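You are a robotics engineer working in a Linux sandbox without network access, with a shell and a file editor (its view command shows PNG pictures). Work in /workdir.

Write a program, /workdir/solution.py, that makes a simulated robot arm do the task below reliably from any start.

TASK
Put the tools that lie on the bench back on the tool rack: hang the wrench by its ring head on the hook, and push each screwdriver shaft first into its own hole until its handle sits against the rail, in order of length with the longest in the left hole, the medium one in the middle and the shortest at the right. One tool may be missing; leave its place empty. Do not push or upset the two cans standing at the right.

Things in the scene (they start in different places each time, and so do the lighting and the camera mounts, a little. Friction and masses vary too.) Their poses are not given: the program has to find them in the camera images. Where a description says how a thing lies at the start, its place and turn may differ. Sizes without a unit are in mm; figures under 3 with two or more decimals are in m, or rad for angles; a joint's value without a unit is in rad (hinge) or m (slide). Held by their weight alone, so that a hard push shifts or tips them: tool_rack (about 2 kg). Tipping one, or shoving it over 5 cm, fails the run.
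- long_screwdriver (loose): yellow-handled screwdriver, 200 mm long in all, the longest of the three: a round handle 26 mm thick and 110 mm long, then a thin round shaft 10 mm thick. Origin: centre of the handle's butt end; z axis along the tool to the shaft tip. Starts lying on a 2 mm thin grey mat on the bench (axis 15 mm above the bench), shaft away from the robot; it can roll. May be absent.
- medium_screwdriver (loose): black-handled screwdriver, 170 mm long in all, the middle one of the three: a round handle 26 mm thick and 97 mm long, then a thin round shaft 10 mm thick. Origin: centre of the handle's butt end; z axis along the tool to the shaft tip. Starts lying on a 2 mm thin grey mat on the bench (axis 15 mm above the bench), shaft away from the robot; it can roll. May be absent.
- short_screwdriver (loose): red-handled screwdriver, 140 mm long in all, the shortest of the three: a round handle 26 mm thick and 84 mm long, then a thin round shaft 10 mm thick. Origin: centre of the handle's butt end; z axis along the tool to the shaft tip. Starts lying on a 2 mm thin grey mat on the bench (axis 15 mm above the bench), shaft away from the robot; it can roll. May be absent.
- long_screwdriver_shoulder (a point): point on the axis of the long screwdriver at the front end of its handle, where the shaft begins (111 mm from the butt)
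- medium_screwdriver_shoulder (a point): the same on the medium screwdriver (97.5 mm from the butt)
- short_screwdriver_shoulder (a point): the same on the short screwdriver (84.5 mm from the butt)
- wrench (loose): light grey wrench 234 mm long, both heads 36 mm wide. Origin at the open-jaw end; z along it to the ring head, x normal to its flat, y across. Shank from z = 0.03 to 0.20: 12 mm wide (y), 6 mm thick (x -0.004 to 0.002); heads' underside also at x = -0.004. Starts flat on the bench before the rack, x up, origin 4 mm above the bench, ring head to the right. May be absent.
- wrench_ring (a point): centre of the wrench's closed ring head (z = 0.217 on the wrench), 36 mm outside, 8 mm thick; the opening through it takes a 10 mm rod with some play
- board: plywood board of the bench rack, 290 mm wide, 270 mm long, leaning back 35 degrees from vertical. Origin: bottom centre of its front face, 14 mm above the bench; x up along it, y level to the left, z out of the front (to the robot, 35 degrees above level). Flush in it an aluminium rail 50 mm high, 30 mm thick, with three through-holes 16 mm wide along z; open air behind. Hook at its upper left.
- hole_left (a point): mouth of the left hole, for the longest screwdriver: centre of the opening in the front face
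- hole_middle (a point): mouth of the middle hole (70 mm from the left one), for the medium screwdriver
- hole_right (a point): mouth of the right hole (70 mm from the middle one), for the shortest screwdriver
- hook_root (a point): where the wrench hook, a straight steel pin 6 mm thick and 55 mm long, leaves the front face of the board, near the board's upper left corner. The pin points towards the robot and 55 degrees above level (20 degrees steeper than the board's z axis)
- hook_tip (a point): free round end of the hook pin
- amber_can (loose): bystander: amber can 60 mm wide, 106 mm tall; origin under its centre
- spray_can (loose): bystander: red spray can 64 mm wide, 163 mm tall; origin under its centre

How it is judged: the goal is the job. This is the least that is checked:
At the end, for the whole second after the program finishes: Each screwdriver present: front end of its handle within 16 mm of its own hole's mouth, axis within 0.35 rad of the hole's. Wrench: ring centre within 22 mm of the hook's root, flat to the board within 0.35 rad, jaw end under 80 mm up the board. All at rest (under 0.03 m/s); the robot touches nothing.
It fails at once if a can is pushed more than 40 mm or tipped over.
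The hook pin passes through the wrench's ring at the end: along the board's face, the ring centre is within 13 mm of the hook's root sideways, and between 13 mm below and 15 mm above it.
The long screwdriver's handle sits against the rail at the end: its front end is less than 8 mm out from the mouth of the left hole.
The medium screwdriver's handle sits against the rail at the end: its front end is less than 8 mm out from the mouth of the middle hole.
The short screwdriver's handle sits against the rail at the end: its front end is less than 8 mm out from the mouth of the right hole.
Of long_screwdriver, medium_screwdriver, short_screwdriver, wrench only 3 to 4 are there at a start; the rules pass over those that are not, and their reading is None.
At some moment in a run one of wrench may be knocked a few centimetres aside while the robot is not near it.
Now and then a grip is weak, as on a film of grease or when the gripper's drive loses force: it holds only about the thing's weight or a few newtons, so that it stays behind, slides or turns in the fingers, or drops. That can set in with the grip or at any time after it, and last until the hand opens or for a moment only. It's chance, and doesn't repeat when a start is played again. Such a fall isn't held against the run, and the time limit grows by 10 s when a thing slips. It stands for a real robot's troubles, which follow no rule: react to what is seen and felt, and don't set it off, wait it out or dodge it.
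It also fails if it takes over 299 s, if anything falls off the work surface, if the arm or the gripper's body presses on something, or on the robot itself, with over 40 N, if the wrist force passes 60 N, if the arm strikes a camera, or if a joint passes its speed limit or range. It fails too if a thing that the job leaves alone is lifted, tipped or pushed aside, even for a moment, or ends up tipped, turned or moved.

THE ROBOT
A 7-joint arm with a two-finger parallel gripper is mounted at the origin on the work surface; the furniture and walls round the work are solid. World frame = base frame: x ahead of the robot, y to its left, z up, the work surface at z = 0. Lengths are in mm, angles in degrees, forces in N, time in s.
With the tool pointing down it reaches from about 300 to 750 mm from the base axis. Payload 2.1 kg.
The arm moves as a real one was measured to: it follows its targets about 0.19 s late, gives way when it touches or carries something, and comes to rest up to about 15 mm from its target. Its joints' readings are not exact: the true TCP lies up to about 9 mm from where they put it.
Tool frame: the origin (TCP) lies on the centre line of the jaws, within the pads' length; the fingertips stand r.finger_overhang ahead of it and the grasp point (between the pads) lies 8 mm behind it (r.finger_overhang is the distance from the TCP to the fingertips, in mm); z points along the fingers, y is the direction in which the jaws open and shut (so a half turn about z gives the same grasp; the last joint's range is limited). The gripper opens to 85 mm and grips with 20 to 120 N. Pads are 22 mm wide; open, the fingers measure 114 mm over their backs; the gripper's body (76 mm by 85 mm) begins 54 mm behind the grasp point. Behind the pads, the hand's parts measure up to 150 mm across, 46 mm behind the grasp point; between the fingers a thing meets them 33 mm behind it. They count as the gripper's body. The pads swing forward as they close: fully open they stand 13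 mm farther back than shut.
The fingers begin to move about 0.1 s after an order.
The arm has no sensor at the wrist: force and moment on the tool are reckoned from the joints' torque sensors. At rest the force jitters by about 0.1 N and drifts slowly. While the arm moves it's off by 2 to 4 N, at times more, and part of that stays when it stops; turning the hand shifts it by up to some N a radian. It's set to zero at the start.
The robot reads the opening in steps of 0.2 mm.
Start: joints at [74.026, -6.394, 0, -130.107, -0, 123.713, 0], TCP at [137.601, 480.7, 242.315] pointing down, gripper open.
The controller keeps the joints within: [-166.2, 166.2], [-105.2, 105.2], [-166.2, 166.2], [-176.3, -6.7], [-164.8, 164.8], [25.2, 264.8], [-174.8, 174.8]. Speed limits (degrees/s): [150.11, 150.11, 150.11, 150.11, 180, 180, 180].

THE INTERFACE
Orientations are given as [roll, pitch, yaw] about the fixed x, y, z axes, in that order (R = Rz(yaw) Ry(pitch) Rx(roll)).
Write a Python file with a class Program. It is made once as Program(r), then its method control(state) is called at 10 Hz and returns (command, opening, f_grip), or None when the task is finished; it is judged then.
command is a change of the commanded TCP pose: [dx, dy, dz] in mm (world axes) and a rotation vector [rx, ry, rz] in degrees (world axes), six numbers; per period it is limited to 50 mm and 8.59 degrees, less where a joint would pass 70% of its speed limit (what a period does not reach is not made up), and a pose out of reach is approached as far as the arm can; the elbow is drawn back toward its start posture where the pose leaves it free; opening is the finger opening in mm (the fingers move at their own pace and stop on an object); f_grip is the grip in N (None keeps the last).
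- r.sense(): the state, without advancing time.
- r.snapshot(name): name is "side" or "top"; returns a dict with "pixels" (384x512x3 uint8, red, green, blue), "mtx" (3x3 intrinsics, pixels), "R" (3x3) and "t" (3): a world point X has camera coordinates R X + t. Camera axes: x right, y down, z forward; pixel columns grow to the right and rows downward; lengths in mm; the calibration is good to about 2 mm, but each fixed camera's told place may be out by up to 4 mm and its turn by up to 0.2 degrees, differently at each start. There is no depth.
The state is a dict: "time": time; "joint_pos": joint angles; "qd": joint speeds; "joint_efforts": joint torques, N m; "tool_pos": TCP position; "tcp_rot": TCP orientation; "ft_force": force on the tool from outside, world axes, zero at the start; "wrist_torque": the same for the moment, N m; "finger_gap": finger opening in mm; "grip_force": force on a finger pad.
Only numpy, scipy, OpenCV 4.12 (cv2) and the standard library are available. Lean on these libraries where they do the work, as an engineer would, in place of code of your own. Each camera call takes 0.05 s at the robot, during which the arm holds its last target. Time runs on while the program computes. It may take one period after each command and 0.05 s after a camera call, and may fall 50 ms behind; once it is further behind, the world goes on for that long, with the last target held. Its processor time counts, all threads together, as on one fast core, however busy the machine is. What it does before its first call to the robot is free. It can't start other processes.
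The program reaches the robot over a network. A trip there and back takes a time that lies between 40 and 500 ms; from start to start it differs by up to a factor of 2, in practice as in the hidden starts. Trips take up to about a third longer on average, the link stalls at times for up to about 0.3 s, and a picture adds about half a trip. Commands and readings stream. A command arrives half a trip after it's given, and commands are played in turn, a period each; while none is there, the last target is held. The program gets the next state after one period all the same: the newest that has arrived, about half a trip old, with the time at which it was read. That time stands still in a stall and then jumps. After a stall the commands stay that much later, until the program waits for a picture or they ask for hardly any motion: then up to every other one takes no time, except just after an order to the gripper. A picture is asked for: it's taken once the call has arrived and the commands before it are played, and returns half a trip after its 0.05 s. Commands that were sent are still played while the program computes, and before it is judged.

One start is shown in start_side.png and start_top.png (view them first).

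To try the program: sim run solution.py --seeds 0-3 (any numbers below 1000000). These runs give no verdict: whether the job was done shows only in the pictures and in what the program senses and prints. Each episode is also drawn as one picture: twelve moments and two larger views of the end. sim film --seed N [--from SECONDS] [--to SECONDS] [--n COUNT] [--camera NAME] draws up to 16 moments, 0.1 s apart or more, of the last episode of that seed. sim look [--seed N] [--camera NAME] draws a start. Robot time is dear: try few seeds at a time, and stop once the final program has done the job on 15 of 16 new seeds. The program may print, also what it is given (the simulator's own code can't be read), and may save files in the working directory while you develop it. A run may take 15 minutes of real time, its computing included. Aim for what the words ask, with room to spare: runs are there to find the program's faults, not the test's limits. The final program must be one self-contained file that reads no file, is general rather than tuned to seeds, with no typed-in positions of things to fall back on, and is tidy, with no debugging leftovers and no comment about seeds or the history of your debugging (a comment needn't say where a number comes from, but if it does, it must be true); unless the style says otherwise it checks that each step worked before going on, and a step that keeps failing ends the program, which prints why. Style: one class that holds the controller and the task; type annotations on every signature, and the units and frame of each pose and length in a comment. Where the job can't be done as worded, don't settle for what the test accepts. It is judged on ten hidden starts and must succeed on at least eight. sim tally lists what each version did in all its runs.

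View /workdir/start_side.png

View /workdir/start_top.png

```bash
cd /workdir; ls -la; sim --help; sim run --help; sim film --help; sim look --help; nproc; python3 -V
```

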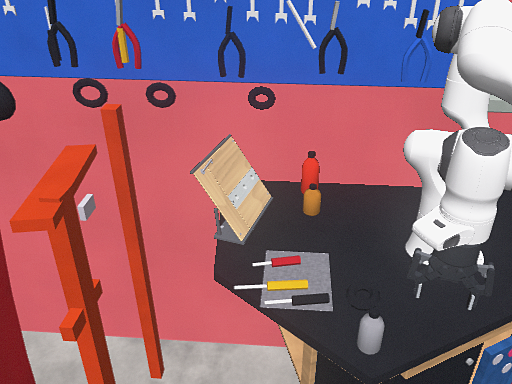

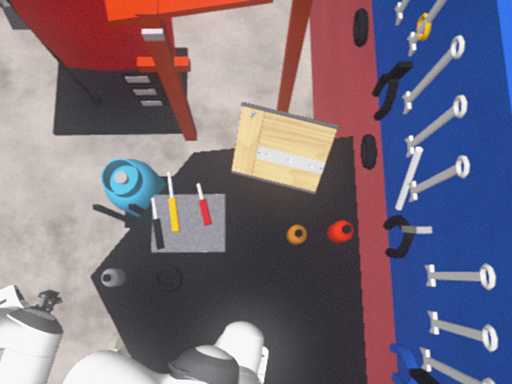

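```text
total 640
drwxr-xr-x  3 agent agent   4096 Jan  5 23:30 .
drwxr-xr-x 23 root  root    4096 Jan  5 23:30 ..
drwxr-xr-x  2 agent agent   4096 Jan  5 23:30 pics
-rw-r--r--  1 agent agent 310500 Jan  1  1970 start_side.png
-rw-r--r--  1 agent agent 330629 Jan  1  1970 start_top.png
usage: sim [-h] {run,look,film,tally} ...

positional arguments:
  {run,look,film,tally}

options:
  -h, --help            show this help message and exit
usage: sim run [-h] [--seeds SEEDS] [--film] program

positional arguments:
  program

options:
  -h, --help     show this help message and exit
  --seeds SEEDS
  --film
usage: sim film [-h] [--seed SEED] [--from START] [--to STOP] [--n N]
                [--camera CAMERA]

options:
  -h, --help       show this help message and exit
  --seed SEED
  --from START
  --to STOP
  --n N
  --camera CAMERA
usage: sim look [-h] [--seed SEED] [--camera CAMERA]

options:
  -h, --help       show this help message and exit
  --seed SEED
  --camera CAMERA
4
Python 3.13.15
```

```bash
cd /workdir; ls pics; sim tally; sim look --seed 1; sim look --seed 2 --camera top; sim look --seed 2 --camera foo; ls pics; python3 -c "import cv2,scipy,numpy;print(cv2.__version__,scipy.__version__,numpy.__version__)"; pip list 2>/dev/null
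```

```text
no runs yet
picture: /workdir/pics/look_1.png
picture: /workdir/pics/look_2.png
look_1.png
look_2.png
4.12.0 1.16.1 2.3.5
refused: cameras: side, top
```

View /workdir/pics/look_1.png

View /workdir/pics/look_2.png

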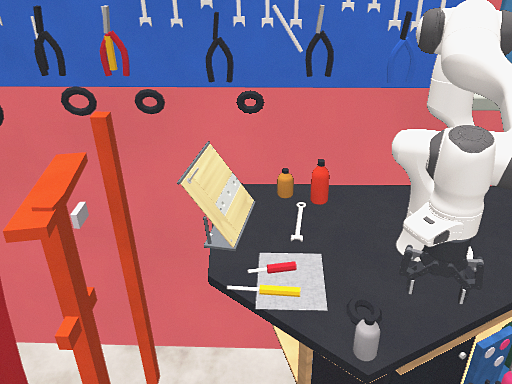

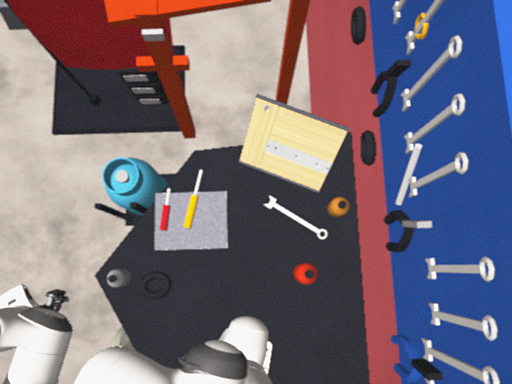

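```bash
cd /workdir; mkdir -p data; cat > grab.py <<'E'
import numpy as np, pickle, os, time
class Program:
    def __init__(s,r):
        s.r=r
    def control(s,st):
        r=s.r
        d={'state':st,'top':[],'side':[]}
        for i in range(4):
            for n in('top','side'):
                d[n].append(r.snapshot(n)); 
            print(r.sense()['time'])
        print(st, r.finger_overhang, [a for a in dir(r) if a[0]!='_'])
        for n in('top','side'):
            c=d[n][0]; print(n,c['mtx'],c['R'],-np.array(c['R']).T@c['t'],c.keys())
        f='data/g_%d.pkl'%(time.time()*1000)
        print('FILE',f)
        pickle.dump(d,open(f,'wb'))
        return None
E
sim run grab.py --seeds 0-1; ls data pics
```

```text
seed 0: ran (2.55 s)
  peaks (forces smoothed over 0.04 s; joint_speed as a share of its limit): {'wrist_N': 0.03, 'joint_speed': 0.0}
  printed:
    0.2583
    0.5833
    0.9083
    1.2167
    {'time': 0.0, 'joint_pos': array([ 7.40258964e+01, -6.29168992e+00,  4.86750482e-04, -1.30136444e+02,
           -5.53451739e-06,  1.23721969e+02,  4.67733803e-04]), 'qd': array([-0.19962881, -0.08822499, -0.18304483, -0.00654507,  0.09170455,
            0.29858539,  0.05066013]), 'joint_efforts': array([ -0.05398103, -26.9402038 ,  -0.1113612 ,  23.14087584,
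             0.66199321,   2.46140953,   0.07982885]), 'tool_pos': array([137.50777832, 480.38089001, 241.20355704]), 'tcp_rot': array([1.79999941e+02, 1.22784946e-01, 7.40259154e+01]), 'ft_force': array([0., 0., 0.]), 'wrist_torque': array([-0.00224233, -0.00145042, -0.00337282]), 'grip_force': 0.0, 'finger_gap': 85.491} 11.0 ['PlanningError', 'finger_overhang', 'sense', 'snapshot']
    top [[444.43865615   0.         248.00879907]
     [  0.         444.43865615 184.55211821]
     [  0.           0.           1.        ]] [[ 0.00400414 -0.99998878  0.00252994]
     [-0.98223553 -0.00440767 -0.18760047]
     [ 0.18760951 -0.00173382 -0.98224216]] [ 262.86811255  -19.39627012 1457.10012375] dict_keys(['pixels', 'mtx', 'R', 't'])
    side [[459.1672012    0.         263.34723595]
     [  0.         459.1672012  193.54766457]
     [  0.           0.           1.        ]] [[-0.99860238 -0.05121946 -0.01303299]
     [-0.0140234   0.49453903 -0.86904229]
     [ 0.0509572  -0.86764493 -0.49456612]] [ 419.9921739  1160.89123837  858.45116878] dict_keys(['pixels', 'mtx', 'R', 't'])
    FILE data/g_1799214592282.pkl
seed 1: ran (2.83 s)
  peaks (forces smoothed over 0.04 s; joint_speed as a share of its limit): {'wrist_N': 0.03, 'joint_speed': 0.0}
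  printed:
    0.325
    0.725
    1.1083
    1.4667
    {'time': 0.0, 'joint_pos': array([ 7.40262006e+01, -6.29141109e+00,  6.24404316e-05, -1.30136747e+02,
            8.04136632e-05,  1.23722774e+02, -1.33647600e-04]), 'qd': array([-0.17008123, -0.01318474,  0.20246063,  0.16825691,  0.11706838,
            0.14521043,  0.10854921]), 'joint_efforts': array([ -0.0468508 , -26.88714814,  -0.0858554 ,  23.20403269,
             0.70925453,   2.48178663,   0.07899815]), 'tool_pos': array([137.50875469, 480.38180318, 241.19996251]), 'tcp_rot': array([-1.79999940e+02,  1.22561863e-01,  7.40263517e+01]), 'ft_force': array([0., 0., 0.]), 'wrist_torque': array([ 0.00332833, -0.00761508,  0.002253  ]), 'grip_force': 0.0, 'finger_gap': 85.491} 11.0 ['PlanningError', 'finger_overhang', 'sense', 'snapshot']
    top [[444.43865615   0.         248.00879907]
     [  0.         444.43865615 184.55211821]
     [  0.           0.           1.        ]] [[-0.01914028 -0.99980483  0.00489485]
     [-0.98639422  0.01808357 -0.16339959]
     [ 0.16327918 -0.00795577 -0.98654783]] [ 265.11789563  -30.84183332 1454.20436074] dict_keys(['pixels', 'mtx', 'R', 't'])
    side [[459.1672012    0.         263.34723595]
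     [  0.         459.1672012  193.54766457]
     [  0.           0.           1.        ]] [[-0.99929224 -0.03680891 -0.00775385]
     [-0.01208577  0.50936417 -0.86046619]
     [ 0.03562235 -0.85976348 -0.50944853]] [ 437.51868193 1166.09074181  881.41338185] dict_keys(['pixels', 'mtx', 'R', 't'])
    FILE data/g_1799214592520.pkl
2 run
data:
g_1799214592282.pkl
g_1799214592520.pkl

pics:
look_1.png
look_2.png
```

```bash
cd /workdir; sed -i '/print(/d' grab.py; sed -i 's/c=d\[n\]\[0\].*/pass/' grab.py; cat > grab.py <<'E'
import pickle, time
class Program:
    def __init__(s,r):
        s.r=r
    def control(s,st):
        d={'state':st,'top':[],'side':[]}
        for i in range(4):
            for n in('top','side'):
                d[n].append(s.r.snapshot(n))
        pickle.dump(d,open('data/g_%d.pkl'%(time.time()*1000),'wb'))
        return None
E
mv data/g_1799214592282.pkl data/s0.pkl; mv data/g_1799214592520.pkl data/s1.pkl
for s in $(seq 2 15); do sim run grab.py --seeds $s | head -1; mv data/g_*.pkl data/s$s.pkl; done
cat > v.py <<'E'
import pickle,cv2,numpy as np
def load(s):
    d=pickle.load(open(f'data/s{s}.pkl','rb'))
    return {n:dict(d[n][0],pixels=np.mean([c['pixels'] for c in d[n]],0).astype(np.float32),raw=[c['pixels'] for c in d[n]]) for n in('top','side')}
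def save(n,im): cv2.imwrite('pics/'+n+'.png',np.clip(im,0,255).astype(np.uint8)[...,::-1])
def crop(im,x0,y0,x1,y1,k): return cv2.resize(im[y0:y1,x0:x1],None,fx=k,fy=k,interpolation=cv2.INTER_CUBIC)
if __name__=='__main__':
    D=[load(s) for s in range(16)]
    for n in('top','side'): print(np.std(np.array(D[0][n]['raw'],float),0).mean())
    save('a',np.vstack([np.hstack([crop(D[i*4+j]['top']['pixels'],130,70,380,300,2) for j in range(4)]) for i in range(4)]))
    save('b',np.vstack([np.hstack([crop(D[i*4+j]['side']['pixels'],150,110,400,340,2) for j in range(4)]) for i in range(4)]))
    save('c',np.hstack([crop(D[2]['top']['pixels'],225,85,365,245,7),crop(D[2]['side']['pixels'],175,115,335,275,7)]))
E
python3 v.py
```

View /workdir/pics/a.png

View /workdir/pics/b.png

View /workdir/pics/c.png

```text
seed 2: ran (2.58 s)
seed 3: ran (2.77 s)
seed 4: ran (2.52 s)
seed 5: ran (2.87 s)
seed 6: ran (2.83 s)
seed 7: ran (2.5 s)
seed 8: ran (2.35 s)
seed 9: ran (2.75 s)
seed 10: ran (2.76 s)
seed 11: ran (2.46 s)
seed 12: ran (2.43 s)
seed 13: ran (2.5 s)
seed 14: ran (2.9 s)
seed 15: ran (2.35 s)
2.0638517139277086
1.3391712206815742
```

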